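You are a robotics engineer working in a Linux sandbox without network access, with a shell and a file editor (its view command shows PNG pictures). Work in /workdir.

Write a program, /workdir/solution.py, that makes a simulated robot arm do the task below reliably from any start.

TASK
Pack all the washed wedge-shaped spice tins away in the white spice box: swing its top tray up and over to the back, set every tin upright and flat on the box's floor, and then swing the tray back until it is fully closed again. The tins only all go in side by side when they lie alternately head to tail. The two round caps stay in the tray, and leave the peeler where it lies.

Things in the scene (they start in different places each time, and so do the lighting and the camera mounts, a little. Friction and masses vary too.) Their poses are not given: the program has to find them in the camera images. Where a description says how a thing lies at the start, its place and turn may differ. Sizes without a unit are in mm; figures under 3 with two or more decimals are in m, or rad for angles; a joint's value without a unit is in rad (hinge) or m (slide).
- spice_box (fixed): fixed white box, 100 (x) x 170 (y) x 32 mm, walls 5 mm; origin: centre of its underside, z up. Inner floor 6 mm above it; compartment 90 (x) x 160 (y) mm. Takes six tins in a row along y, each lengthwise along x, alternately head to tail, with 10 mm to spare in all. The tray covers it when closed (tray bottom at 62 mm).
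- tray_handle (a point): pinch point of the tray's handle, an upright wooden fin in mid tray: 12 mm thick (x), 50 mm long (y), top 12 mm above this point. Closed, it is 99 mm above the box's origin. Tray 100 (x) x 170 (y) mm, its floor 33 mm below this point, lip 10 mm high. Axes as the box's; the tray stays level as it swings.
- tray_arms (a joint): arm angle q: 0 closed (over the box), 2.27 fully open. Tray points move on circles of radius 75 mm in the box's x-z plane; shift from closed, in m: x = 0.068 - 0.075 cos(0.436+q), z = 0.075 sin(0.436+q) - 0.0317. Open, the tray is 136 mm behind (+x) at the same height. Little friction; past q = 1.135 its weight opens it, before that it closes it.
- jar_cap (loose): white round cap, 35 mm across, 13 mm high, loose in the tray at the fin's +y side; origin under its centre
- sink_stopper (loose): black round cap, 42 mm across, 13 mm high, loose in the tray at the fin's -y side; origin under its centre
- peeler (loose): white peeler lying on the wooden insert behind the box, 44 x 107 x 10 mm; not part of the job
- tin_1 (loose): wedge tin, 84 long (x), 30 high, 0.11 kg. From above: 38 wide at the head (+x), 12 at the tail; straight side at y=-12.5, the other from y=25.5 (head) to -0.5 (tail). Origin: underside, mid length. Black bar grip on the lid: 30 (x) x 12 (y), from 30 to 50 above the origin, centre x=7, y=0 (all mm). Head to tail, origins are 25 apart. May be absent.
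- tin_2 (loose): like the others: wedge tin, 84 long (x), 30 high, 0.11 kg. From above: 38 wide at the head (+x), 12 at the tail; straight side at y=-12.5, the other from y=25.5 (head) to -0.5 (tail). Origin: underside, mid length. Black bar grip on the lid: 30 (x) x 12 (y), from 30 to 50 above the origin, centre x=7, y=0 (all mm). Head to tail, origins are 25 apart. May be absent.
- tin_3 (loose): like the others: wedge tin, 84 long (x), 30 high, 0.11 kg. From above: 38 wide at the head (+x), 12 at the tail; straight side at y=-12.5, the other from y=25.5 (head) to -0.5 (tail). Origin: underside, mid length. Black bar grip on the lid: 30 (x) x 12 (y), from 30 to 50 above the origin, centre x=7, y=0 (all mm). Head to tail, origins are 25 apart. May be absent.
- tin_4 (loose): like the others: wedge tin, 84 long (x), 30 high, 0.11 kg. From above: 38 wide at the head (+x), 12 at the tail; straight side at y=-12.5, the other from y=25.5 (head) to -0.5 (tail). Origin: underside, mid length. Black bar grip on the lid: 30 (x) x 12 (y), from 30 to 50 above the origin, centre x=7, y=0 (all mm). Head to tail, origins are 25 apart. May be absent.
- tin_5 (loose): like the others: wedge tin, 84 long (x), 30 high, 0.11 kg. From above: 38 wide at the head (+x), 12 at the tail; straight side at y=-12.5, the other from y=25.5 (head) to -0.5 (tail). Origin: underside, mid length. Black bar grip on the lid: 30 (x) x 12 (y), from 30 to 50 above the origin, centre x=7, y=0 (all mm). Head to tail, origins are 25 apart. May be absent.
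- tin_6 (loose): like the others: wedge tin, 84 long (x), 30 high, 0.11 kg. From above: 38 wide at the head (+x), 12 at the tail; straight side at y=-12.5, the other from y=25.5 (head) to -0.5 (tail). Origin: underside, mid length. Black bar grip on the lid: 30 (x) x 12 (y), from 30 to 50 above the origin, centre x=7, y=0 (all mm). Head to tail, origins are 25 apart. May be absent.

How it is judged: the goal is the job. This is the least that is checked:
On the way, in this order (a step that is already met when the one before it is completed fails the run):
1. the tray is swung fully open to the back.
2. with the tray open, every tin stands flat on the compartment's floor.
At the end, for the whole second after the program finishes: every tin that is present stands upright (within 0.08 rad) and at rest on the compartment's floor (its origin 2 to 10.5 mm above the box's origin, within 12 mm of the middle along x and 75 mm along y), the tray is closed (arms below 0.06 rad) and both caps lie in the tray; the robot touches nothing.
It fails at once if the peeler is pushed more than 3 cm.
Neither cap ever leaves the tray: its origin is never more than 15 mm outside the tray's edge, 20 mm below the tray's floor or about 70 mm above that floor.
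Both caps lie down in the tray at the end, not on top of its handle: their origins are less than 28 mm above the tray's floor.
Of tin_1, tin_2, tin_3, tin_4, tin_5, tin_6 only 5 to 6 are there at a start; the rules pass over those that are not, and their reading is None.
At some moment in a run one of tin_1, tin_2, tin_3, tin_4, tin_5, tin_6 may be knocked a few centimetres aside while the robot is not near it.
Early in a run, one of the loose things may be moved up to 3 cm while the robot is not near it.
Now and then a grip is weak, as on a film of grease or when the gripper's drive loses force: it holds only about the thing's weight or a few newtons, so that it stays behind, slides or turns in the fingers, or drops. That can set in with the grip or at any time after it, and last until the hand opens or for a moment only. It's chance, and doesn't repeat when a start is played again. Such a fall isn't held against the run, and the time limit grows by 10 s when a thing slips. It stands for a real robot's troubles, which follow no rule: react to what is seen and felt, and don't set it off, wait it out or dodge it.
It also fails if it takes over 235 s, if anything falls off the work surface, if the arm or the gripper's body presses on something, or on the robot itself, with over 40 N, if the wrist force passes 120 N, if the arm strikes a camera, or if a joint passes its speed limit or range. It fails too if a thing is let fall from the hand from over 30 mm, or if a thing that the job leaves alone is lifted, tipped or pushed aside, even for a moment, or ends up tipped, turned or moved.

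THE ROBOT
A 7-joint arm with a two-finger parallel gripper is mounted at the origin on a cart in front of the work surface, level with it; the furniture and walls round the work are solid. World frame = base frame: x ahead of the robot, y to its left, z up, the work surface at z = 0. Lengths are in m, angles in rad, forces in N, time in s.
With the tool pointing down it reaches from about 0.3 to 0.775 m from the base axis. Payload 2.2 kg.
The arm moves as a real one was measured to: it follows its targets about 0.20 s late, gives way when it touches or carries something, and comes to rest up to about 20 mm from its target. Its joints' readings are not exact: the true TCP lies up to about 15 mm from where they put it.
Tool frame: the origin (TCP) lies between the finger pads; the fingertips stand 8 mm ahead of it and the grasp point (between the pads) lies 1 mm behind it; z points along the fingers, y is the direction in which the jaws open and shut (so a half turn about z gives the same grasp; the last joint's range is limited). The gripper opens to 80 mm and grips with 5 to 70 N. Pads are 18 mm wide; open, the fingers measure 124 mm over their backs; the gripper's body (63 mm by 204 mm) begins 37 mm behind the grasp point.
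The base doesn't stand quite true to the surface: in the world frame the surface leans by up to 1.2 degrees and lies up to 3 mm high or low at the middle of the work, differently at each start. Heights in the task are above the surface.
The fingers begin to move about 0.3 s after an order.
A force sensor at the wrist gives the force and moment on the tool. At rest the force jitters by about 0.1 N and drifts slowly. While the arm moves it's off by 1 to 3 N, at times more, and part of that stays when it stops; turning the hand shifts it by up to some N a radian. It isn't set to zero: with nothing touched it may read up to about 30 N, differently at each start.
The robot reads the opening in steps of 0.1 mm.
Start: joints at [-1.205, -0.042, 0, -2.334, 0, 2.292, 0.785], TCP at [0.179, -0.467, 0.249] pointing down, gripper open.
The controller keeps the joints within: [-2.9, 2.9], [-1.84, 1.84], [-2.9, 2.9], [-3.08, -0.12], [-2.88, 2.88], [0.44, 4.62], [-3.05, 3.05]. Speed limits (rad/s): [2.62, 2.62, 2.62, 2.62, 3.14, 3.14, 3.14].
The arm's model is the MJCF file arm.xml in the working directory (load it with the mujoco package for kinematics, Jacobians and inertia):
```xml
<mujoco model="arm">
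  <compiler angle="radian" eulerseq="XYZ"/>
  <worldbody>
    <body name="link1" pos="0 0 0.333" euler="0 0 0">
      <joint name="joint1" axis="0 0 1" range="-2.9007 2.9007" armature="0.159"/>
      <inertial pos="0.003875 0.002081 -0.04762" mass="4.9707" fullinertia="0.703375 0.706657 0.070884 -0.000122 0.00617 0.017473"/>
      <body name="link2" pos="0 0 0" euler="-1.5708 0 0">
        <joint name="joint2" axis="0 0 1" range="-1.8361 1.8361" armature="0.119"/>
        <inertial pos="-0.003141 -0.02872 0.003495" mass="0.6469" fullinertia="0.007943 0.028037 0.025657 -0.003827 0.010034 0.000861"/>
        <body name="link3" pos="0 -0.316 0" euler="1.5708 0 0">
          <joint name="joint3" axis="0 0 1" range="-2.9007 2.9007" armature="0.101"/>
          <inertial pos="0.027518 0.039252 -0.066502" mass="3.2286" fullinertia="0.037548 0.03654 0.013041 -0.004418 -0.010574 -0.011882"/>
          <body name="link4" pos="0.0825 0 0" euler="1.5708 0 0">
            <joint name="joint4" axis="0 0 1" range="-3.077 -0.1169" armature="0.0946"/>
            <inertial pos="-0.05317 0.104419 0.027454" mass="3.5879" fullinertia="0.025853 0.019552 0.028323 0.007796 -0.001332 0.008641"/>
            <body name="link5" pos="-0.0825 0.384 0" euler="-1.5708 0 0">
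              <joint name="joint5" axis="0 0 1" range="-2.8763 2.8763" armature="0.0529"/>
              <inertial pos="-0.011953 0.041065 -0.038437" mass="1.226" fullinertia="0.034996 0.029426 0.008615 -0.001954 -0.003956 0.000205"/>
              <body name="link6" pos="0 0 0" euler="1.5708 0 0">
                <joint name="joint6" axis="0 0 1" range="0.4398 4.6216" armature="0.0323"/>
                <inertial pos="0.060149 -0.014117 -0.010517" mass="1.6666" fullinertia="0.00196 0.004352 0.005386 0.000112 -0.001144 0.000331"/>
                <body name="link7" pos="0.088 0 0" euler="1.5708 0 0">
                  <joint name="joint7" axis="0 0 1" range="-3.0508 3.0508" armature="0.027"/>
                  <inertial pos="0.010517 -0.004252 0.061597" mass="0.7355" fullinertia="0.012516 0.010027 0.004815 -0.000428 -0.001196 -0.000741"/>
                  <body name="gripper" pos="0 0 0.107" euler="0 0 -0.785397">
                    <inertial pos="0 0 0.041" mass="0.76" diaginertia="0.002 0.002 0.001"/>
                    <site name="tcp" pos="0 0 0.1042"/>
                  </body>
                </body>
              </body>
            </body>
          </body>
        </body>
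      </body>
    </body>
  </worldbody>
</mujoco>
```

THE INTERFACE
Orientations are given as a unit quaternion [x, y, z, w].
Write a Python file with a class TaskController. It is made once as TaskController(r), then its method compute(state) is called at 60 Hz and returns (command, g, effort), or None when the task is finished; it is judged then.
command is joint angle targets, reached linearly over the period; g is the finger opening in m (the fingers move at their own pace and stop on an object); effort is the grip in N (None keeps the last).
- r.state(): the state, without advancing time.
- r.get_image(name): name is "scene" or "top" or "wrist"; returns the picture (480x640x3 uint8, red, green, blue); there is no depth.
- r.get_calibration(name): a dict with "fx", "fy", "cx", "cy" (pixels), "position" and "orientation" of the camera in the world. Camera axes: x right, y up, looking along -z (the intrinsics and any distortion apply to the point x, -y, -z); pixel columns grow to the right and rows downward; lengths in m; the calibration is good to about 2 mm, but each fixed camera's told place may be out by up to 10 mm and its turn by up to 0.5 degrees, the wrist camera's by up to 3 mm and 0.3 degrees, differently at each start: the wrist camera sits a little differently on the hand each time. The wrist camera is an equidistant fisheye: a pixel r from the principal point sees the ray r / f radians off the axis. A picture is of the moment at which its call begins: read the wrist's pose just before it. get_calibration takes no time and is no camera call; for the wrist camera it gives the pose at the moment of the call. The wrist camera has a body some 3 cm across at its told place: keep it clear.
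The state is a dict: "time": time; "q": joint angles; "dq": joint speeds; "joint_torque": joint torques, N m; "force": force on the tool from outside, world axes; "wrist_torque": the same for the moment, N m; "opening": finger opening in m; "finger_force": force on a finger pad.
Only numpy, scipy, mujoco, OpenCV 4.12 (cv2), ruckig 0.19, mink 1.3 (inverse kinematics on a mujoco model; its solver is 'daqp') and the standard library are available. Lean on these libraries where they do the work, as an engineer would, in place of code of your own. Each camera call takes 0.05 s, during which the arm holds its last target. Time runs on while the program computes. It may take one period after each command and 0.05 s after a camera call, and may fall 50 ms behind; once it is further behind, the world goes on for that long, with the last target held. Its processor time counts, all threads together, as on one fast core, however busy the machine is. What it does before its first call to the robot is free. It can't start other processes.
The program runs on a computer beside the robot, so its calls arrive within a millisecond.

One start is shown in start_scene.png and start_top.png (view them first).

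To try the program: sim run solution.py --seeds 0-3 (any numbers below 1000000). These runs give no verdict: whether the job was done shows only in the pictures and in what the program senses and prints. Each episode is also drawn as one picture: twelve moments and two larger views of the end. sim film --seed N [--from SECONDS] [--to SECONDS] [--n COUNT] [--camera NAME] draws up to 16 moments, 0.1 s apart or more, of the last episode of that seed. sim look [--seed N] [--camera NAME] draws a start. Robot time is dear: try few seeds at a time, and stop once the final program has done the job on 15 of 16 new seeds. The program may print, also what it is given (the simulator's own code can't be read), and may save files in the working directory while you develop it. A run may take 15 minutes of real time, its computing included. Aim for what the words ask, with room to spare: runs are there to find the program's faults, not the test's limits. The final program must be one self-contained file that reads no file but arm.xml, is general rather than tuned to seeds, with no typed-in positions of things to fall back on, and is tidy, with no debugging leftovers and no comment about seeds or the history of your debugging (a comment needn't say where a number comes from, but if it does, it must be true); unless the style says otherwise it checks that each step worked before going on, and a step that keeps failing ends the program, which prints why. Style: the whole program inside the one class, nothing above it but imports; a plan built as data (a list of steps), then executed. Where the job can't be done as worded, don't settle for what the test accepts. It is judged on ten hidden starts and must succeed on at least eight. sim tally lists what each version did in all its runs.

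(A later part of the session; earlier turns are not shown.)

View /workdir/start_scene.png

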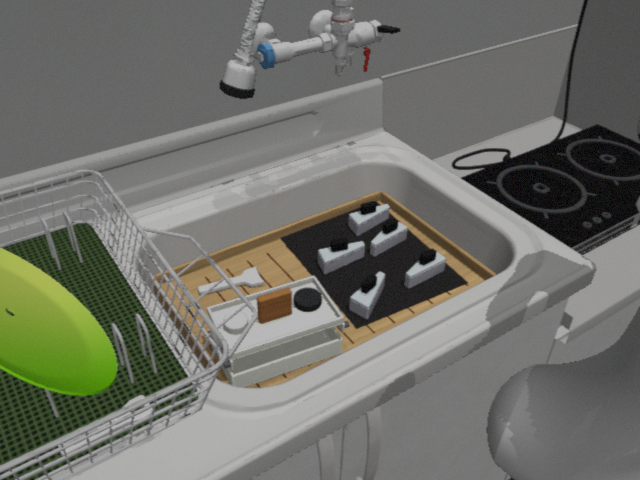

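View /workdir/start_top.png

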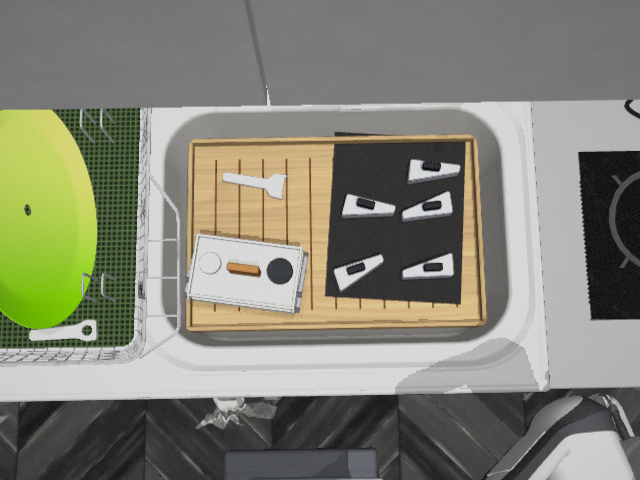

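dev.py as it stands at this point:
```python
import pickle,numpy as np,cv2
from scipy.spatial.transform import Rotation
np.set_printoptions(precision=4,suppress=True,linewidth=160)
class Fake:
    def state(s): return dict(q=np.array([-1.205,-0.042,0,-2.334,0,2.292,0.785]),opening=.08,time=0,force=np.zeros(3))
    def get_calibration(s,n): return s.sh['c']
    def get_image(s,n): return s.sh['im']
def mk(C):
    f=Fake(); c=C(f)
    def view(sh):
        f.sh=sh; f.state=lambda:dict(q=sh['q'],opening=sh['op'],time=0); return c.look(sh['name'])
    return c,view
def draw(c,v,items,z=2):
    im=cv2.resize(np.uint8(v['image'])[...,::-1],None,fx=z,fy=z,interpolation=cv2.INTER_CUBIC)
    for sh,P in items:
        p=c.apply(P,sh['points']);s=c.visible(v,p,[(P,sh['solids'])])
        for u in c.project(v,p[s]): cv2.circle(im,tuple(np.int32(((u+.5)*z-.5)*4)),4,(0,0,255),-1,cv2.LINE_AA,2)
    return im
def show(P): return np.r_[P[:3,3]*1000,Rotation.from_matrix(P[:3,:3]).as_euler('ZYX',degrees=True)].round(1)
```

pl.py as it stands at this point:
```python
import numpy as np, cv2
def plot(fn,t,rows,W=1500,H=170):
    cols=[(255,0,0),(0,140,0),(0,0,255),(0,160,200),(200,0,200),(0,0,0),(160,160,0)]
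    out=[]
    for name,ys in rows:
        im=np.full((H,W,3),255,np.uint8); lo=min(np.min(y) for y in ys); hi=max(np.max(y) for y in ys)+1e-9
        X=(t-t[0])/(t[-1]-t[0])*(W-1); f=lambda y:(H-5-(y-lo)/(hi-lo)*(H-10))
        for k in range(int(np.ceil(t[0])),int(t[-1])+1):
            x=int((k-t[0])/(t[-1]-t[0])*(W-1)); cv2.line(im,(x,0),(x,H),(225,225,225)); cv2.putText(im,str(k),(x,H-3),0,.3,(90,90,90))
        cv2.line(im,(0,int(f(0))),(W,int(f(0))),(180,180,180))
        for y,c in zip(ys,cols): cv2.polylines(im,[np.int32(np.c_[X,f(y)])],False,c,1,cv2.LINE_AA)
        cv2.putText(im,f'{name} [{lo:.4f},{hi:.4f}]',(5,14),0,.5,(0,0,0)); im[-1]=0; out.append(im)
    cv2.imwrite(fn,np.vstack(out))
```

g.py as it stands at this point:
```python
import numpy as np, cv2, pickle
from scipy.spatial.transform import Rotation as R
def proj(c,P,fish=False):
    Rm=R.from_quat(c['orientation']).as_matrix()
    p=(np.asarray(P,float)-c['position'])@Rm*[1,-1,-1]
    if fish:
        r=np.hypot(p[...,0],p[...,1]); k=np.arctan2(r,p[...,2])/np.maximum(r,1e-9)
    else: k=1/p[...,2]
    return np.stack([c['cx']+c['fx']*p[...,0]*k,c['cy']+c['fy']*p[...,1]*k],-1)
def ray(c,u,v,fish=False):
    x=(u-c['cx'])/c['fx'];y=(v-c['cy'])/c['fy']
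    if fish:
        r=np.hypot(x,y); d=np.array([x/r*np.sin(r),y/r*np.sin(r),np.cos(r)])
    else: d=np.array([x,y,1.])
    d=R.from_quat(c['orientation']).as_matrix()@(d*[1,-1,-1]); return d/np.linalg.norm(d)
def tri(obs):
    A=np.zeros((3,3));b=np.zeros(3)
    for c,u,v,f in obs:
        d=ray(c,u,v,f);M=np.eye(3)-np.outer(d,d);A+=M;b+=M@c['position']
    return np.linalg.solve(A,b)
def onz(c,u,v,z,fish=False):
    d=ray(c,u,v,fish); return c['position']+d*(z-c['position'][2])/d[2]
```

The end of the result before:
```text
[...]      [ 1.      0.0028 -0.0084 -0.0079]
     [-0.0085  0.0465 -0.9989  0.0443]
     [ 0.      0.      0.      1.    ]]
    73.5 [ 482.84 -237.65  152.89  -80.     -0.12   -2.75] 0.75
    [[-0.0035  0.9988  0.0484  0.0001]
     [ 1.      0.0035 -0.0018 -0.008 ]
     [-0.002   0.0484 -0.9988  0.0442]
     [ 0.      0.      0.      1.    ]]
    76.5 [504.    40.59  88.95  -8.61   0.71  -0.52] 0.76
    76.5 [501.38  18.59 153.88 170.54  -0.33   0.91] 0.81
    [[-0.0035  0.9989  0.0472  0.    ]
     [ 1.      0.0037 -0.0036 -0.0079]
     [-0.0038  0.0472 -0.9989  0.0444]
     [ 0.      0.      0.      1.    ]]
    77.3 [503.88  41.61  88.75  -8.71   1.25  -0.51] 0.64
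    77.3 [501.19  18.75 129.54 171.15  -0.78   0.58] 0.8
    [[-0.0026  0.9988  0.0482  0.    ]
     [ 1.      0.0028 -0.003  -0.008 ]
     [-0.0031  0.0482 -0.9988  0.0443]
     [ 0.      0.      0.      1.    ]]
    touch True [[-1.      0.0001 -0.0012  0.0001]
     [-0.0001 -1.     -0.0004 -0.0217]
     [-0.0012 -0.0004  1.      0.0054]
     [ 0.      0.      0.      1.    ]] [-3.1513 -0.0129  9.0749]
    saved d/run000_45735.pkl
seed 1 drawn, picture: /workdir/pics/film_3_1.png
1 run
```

```bash
cd /workdir; cat > sheet.py <<'E'
from dev import *
import sys,glob
def load(n): return pickle.load(open(glob.glob(f'd/run*{n}*.pkl')[0],'rb'))
if __name__=='__main__':
    l,sh,fits=load(sys.argv[1])
    idx=[int(a) for a in sys.argv[2:]]
    print([(i,x['name'][0],round(x['t'],1)) for i,x in enumerate(sh)])
    ims=[]
    for i in idx:
        im=sh[i]['im'][...,::-1].copy(); cv2.putText(im,f"{i} t={sh[i]['t']:.1f}",(5,470),0,.6,(0,255,255),2); ims.append(im)
    while len(ims)%3: ims.append(ims[0]*0)
    cv2.imwrite('a.png',np.vstack([np.hstack(ims[i:i+3]) for i in range(0,len(ims),3)]))
E
python sheet.py 45735 0 1 13 15 16 19 30 33 34 36 37 40; python - <<'E'
from sheet import *
from pl import plot
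l,sh,f=load('45735')
t=np.array([x[0]['time'] for x in l]);lag=np.array([x[2] for x in l]);F=np.array([x[0]['force'] for x in l]);ref=np.array([x[1] for x in l])
plot('b.png',t,[('lag',lag[:,:3].T),('rot',lag[:,3:].T),('F',(F-F[0]).T),('ref',ref[:,:3].T),('I',np.array([x[4] for x in l]).T),('op',[np.array([x[0]['opening'] for x in l]),np.array([x[5] for x in l])])],W=1900)
print(len(sh))
E
```

View /workdir/a.png

View /workdir/b.png

```text
[(0, 'w', 3.6), (1, 'w', 5.0), (2, 'w', 30.2), (3, 'w', 31.6), (4, 'w', 33.2), (5, 'w', 34.9), (6, 'w', 36.4), (7, 'w', 37.8), (8, 'w', 39.6), (9, 'w', 41.3), (10, 'w', 42.4), (11, 'w', 43.5), (12, 'w', 44.3), (13, 'w', 45.2), (14, 'w', 46.3), (15, 'w', 49.5), (16, 'w', 52.0), (17, 'w', 53.0), (18, 'w', 54.1), (19, 'w', 56.1), (20, 'w', 57.2), (21, 'w', 58.2), (22, 'w', 59.2), (23, 'w', 60.2), (24, 't', 60.3), (25, 's', 60.3), (26, 'w', 62.5), (27, 'w', 63.3), (28, 'w', 65.2), (29, 'w', 67.0), (30, 'w', 69.1), (31, 'w', 70.3), (32, 'w', 71.2), (33, 'w', 72.3), (34, 'w', 73.5), (35, 't', 73.5), (36, 's', 73.6), (37, 'w', 76.5), (38, 'w', 77.3), (39, 'w', 79.0), (40, 'w', 80.8)]
41
```

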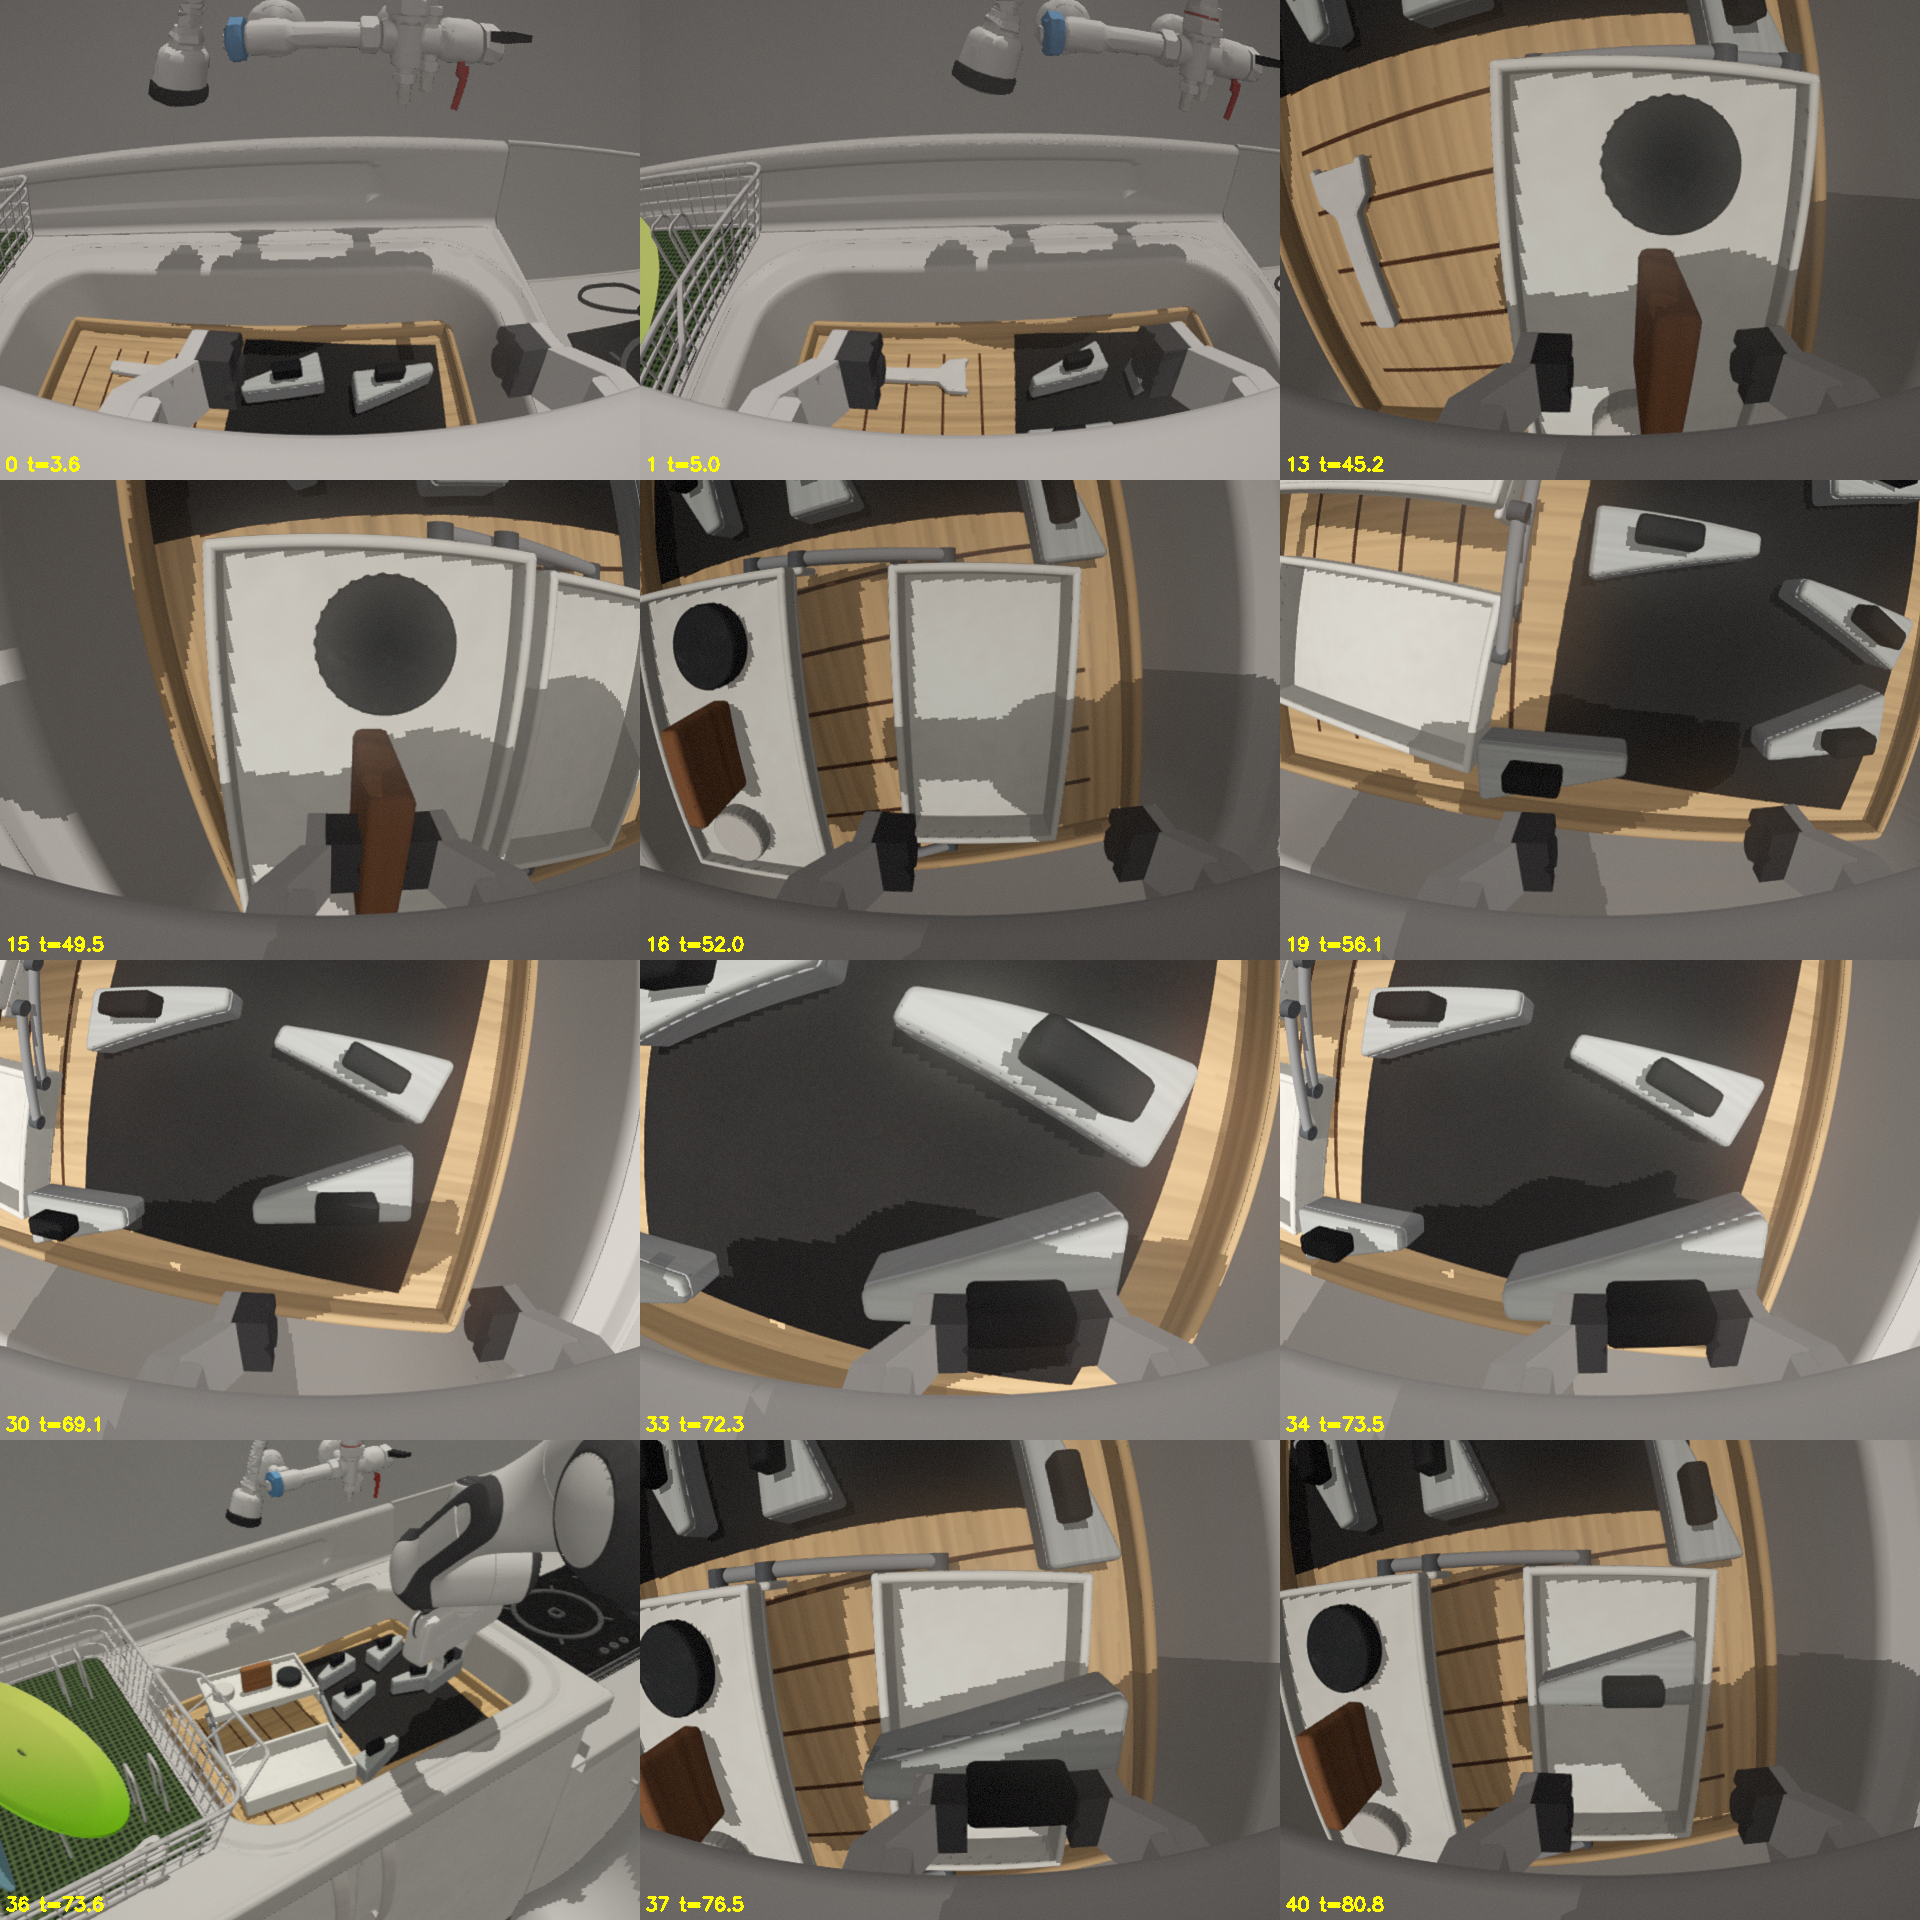

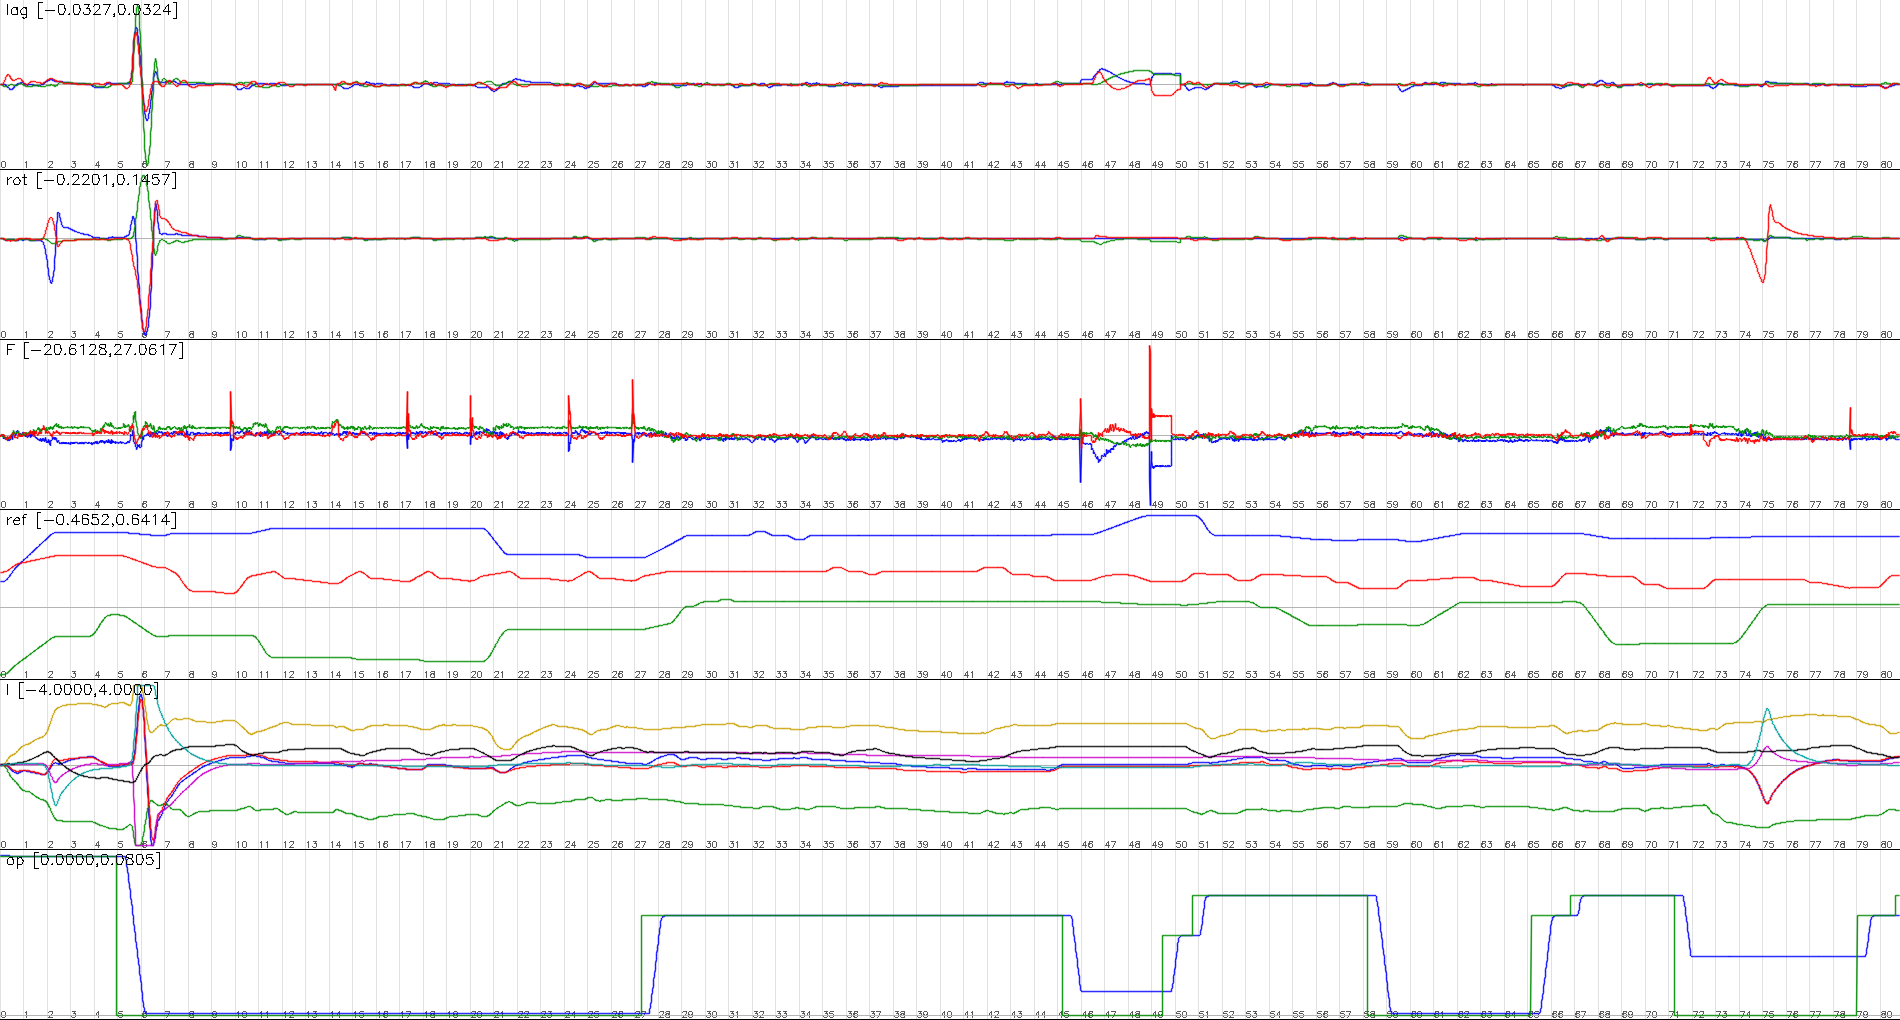

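```bash
cd /workdir; cat > x4.py <<'E'

    def execute(self):
        self.look('top'); self.look('scene'); yield
E
cat core.py x4.py wrap.py > p4.py; sim run p4.py --seeds 2-13 | grep saved | tr '\n' ' '; python - <<'E'
from sheet import *
from g import tri,proj
l,sh,f=load('45735')
for n,a,b in [('spray',(180,100),(984-640,85)),('tap',(404,102),(1184-640,108)),('lever',(530,36),(1279-640,62))]:
    print(n,tri([(sh[0]['c'],*a,1),(sh[1]['c'],*b,1)]))
ims=[];S=[]
for fn in sorted(glob.glob('d/run*'))[1:]:
    l,sh,f=pickle.load(open(fn,'rb'))
    X,Y=np.meshgrid(np.arange(.8,.3,-.00125),np.arange(.25,-.4,-.00125),indexing='ij')
    im=cv2.remap(sh[0]['im'],proj(sh[0]['c'],np.stack([X,Y,X*0+.12],-1)).astype('f4'),None,1)[...,::-1].copy()
    im[::80]=im[::80]//2+np.uint8([0,0,127]);im[:,40::80]=im[:,40::80]//2+np.uint8([0,0,127]); ims.append(im);S.append(cv2.resize(sh[1]['im'][...,::-1],None,fx=.75,fy=.75))
cv2.imwrite('a.png',np.vstack([np.hstack(ims[i:i+4]) for i in (0,4,8)]))
cv2.imwrite('b.png',np.vstack([np.hstack(S[i:i+4]) for i in (0,4,8)]))
E
```

View /workdir/a.png

View /workdir/b.png

```text
    saved d/run002_11675.pkl     saved d/run001_96800.pkl     saved d/run004_72083.pkl     saved d/run003_71544.pkl     saved d/run005_87430.pkl     saved d/run007_92533.pkl     saved d/run006_12675.pkl     saved d/run008_53979.pkl     saved d/run009_64551.pkl     saved d/run010_55295.pkl     saved d/run011_56356.pkl     saved d/run012_72176.pkl spray [ 0.7822 -0.0522  0.3536]
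tap [ 0.7869 -0.2563  0.3471]
lever [ 0.7837 -0.3686  0.4242]
```

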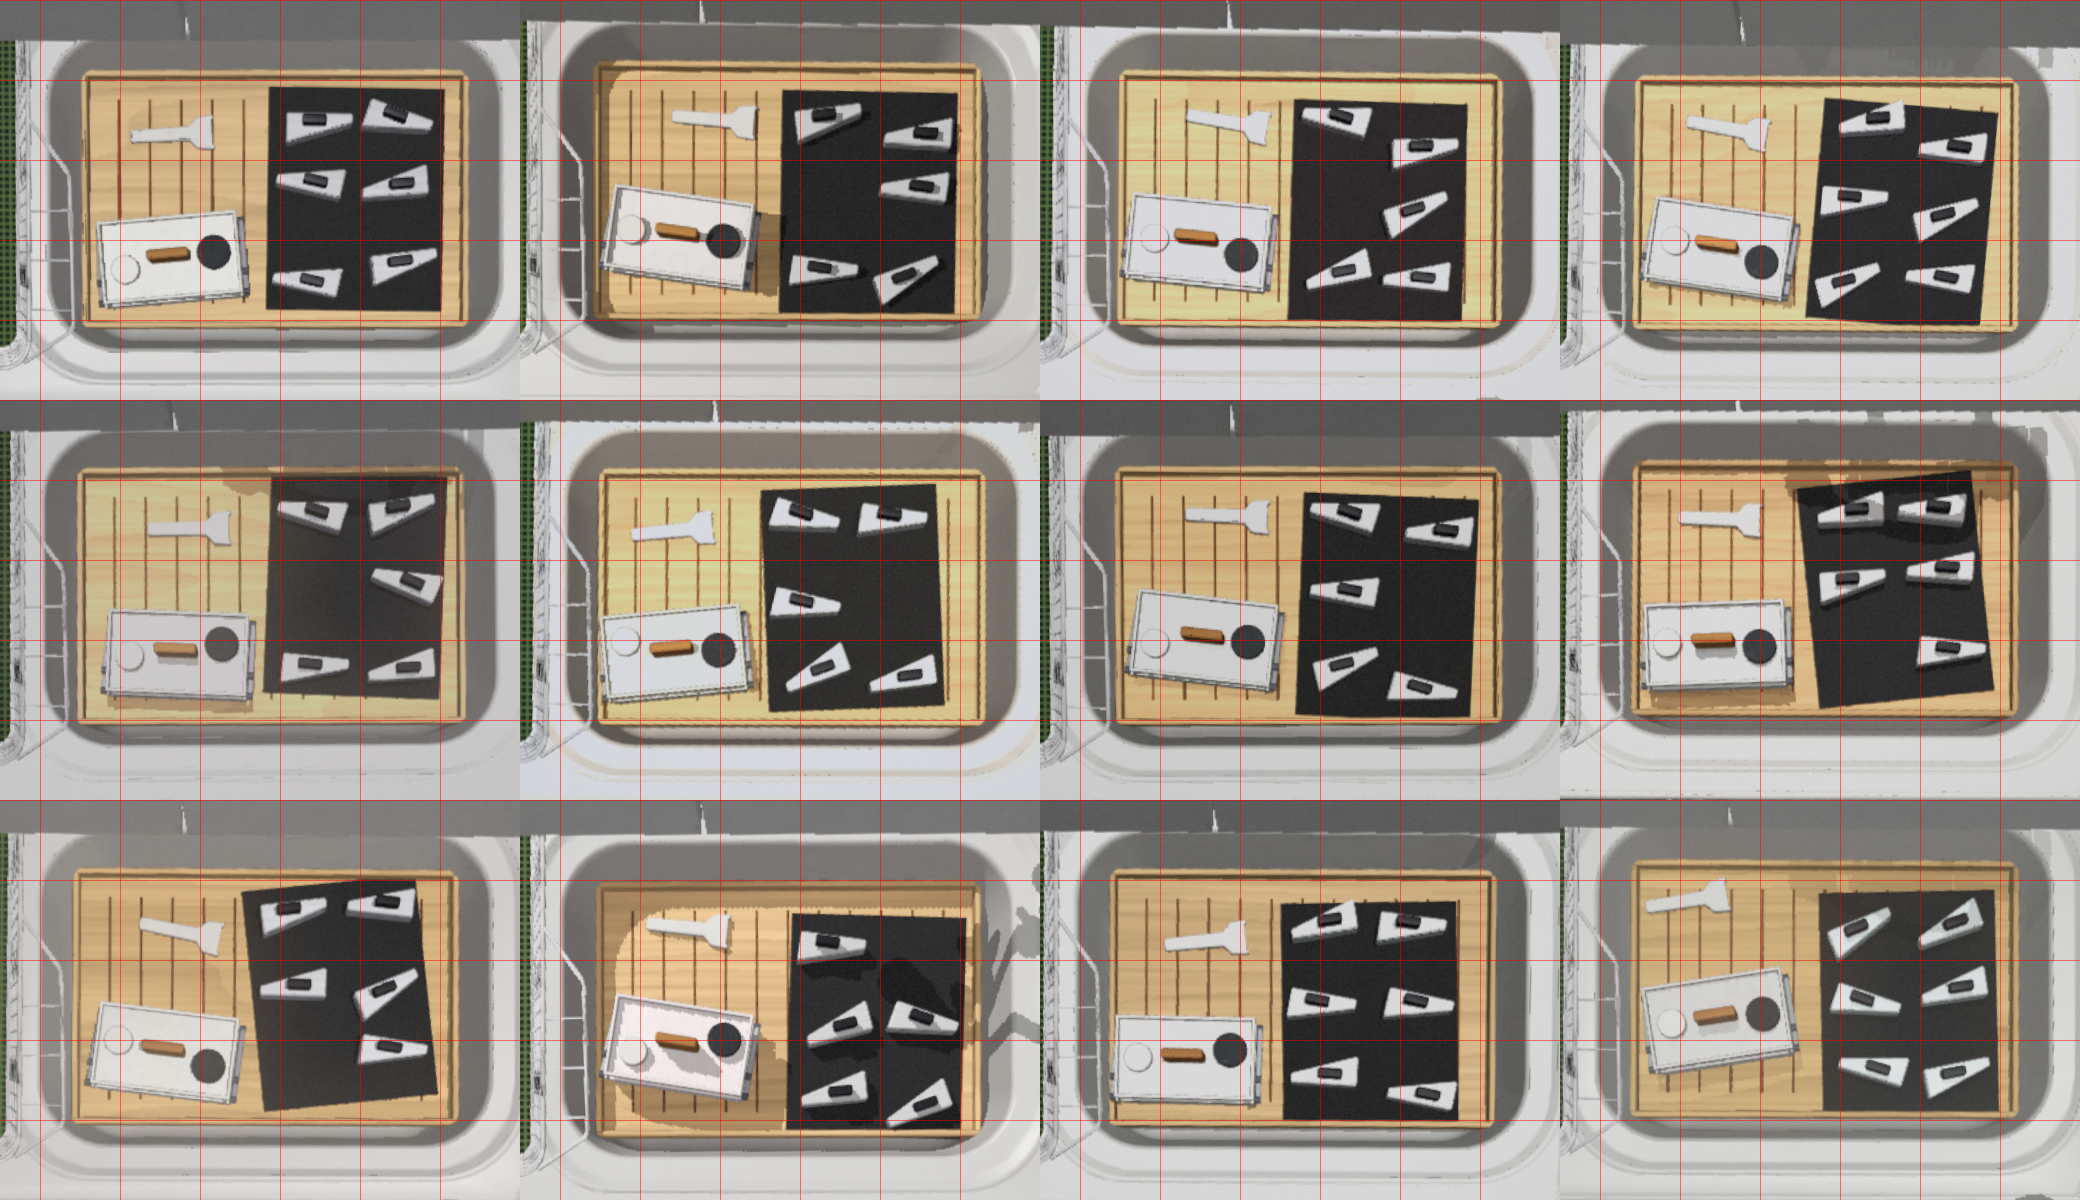

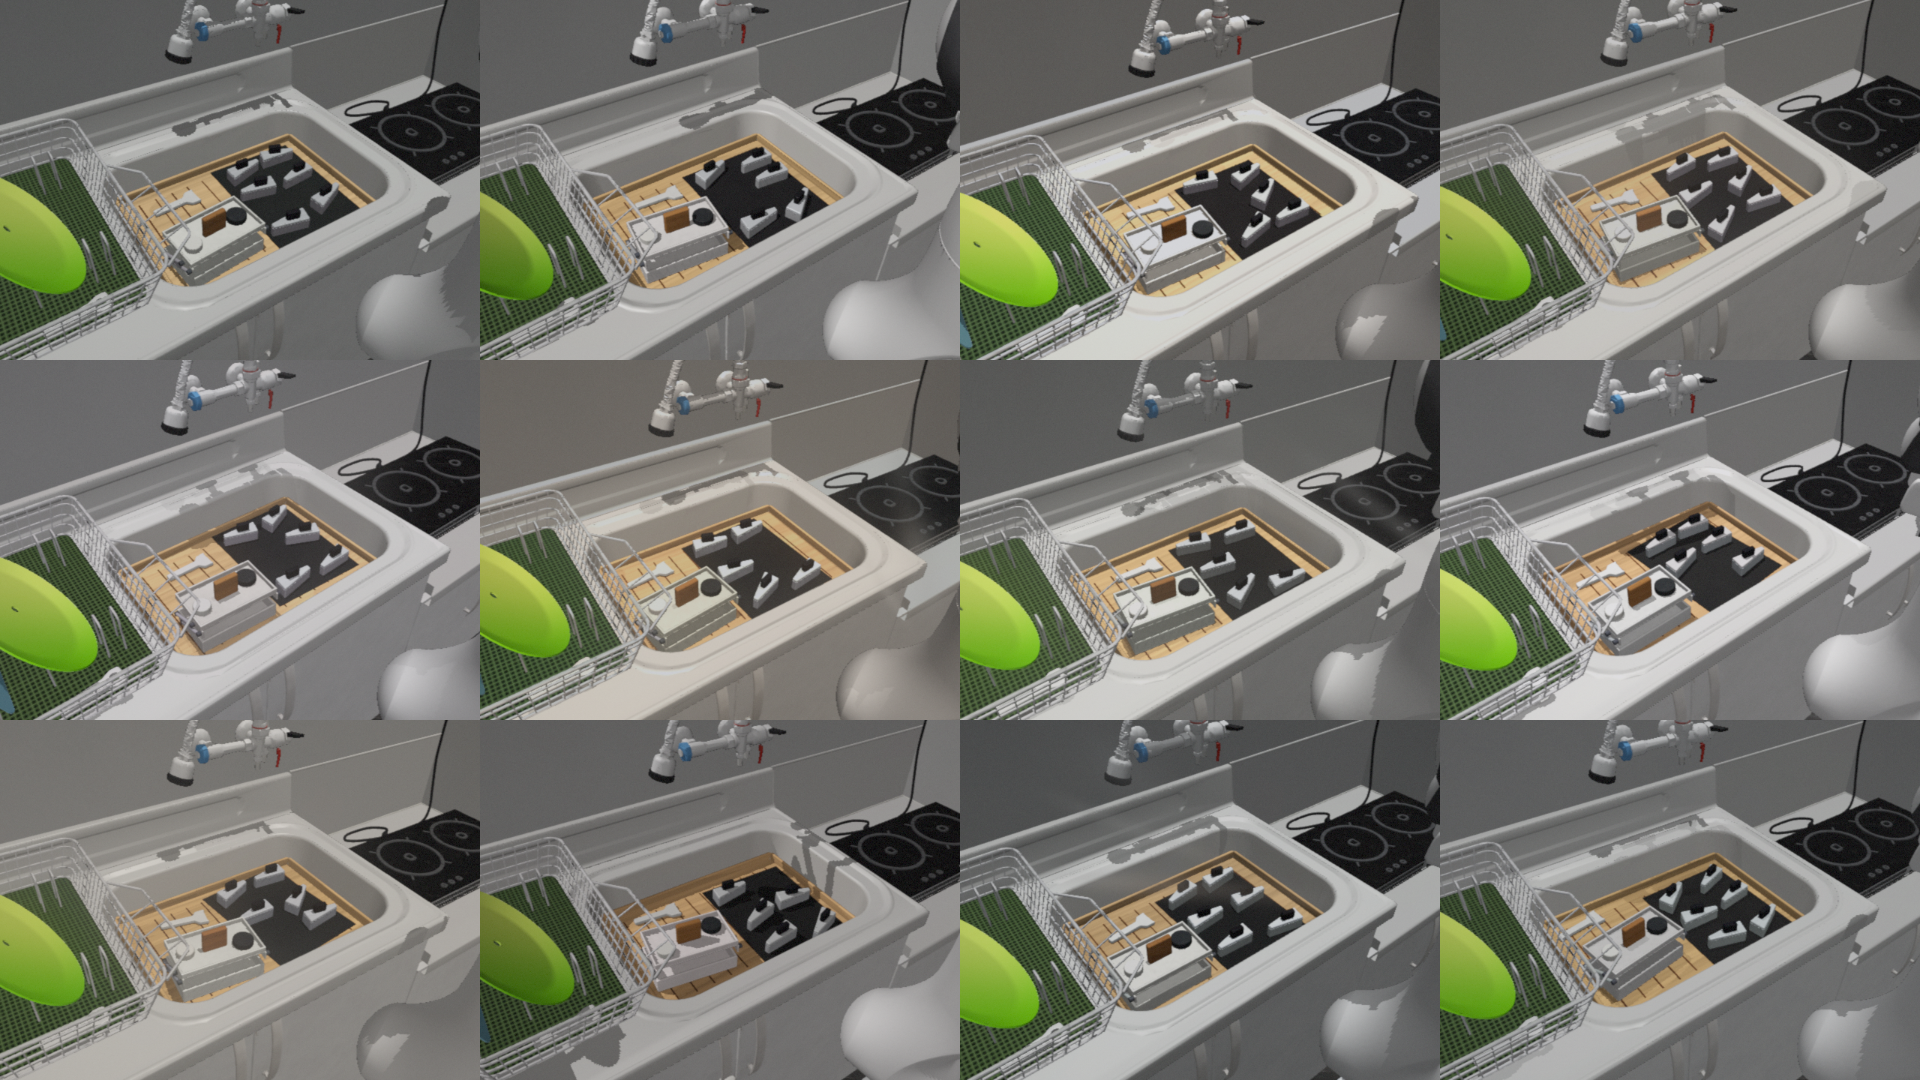

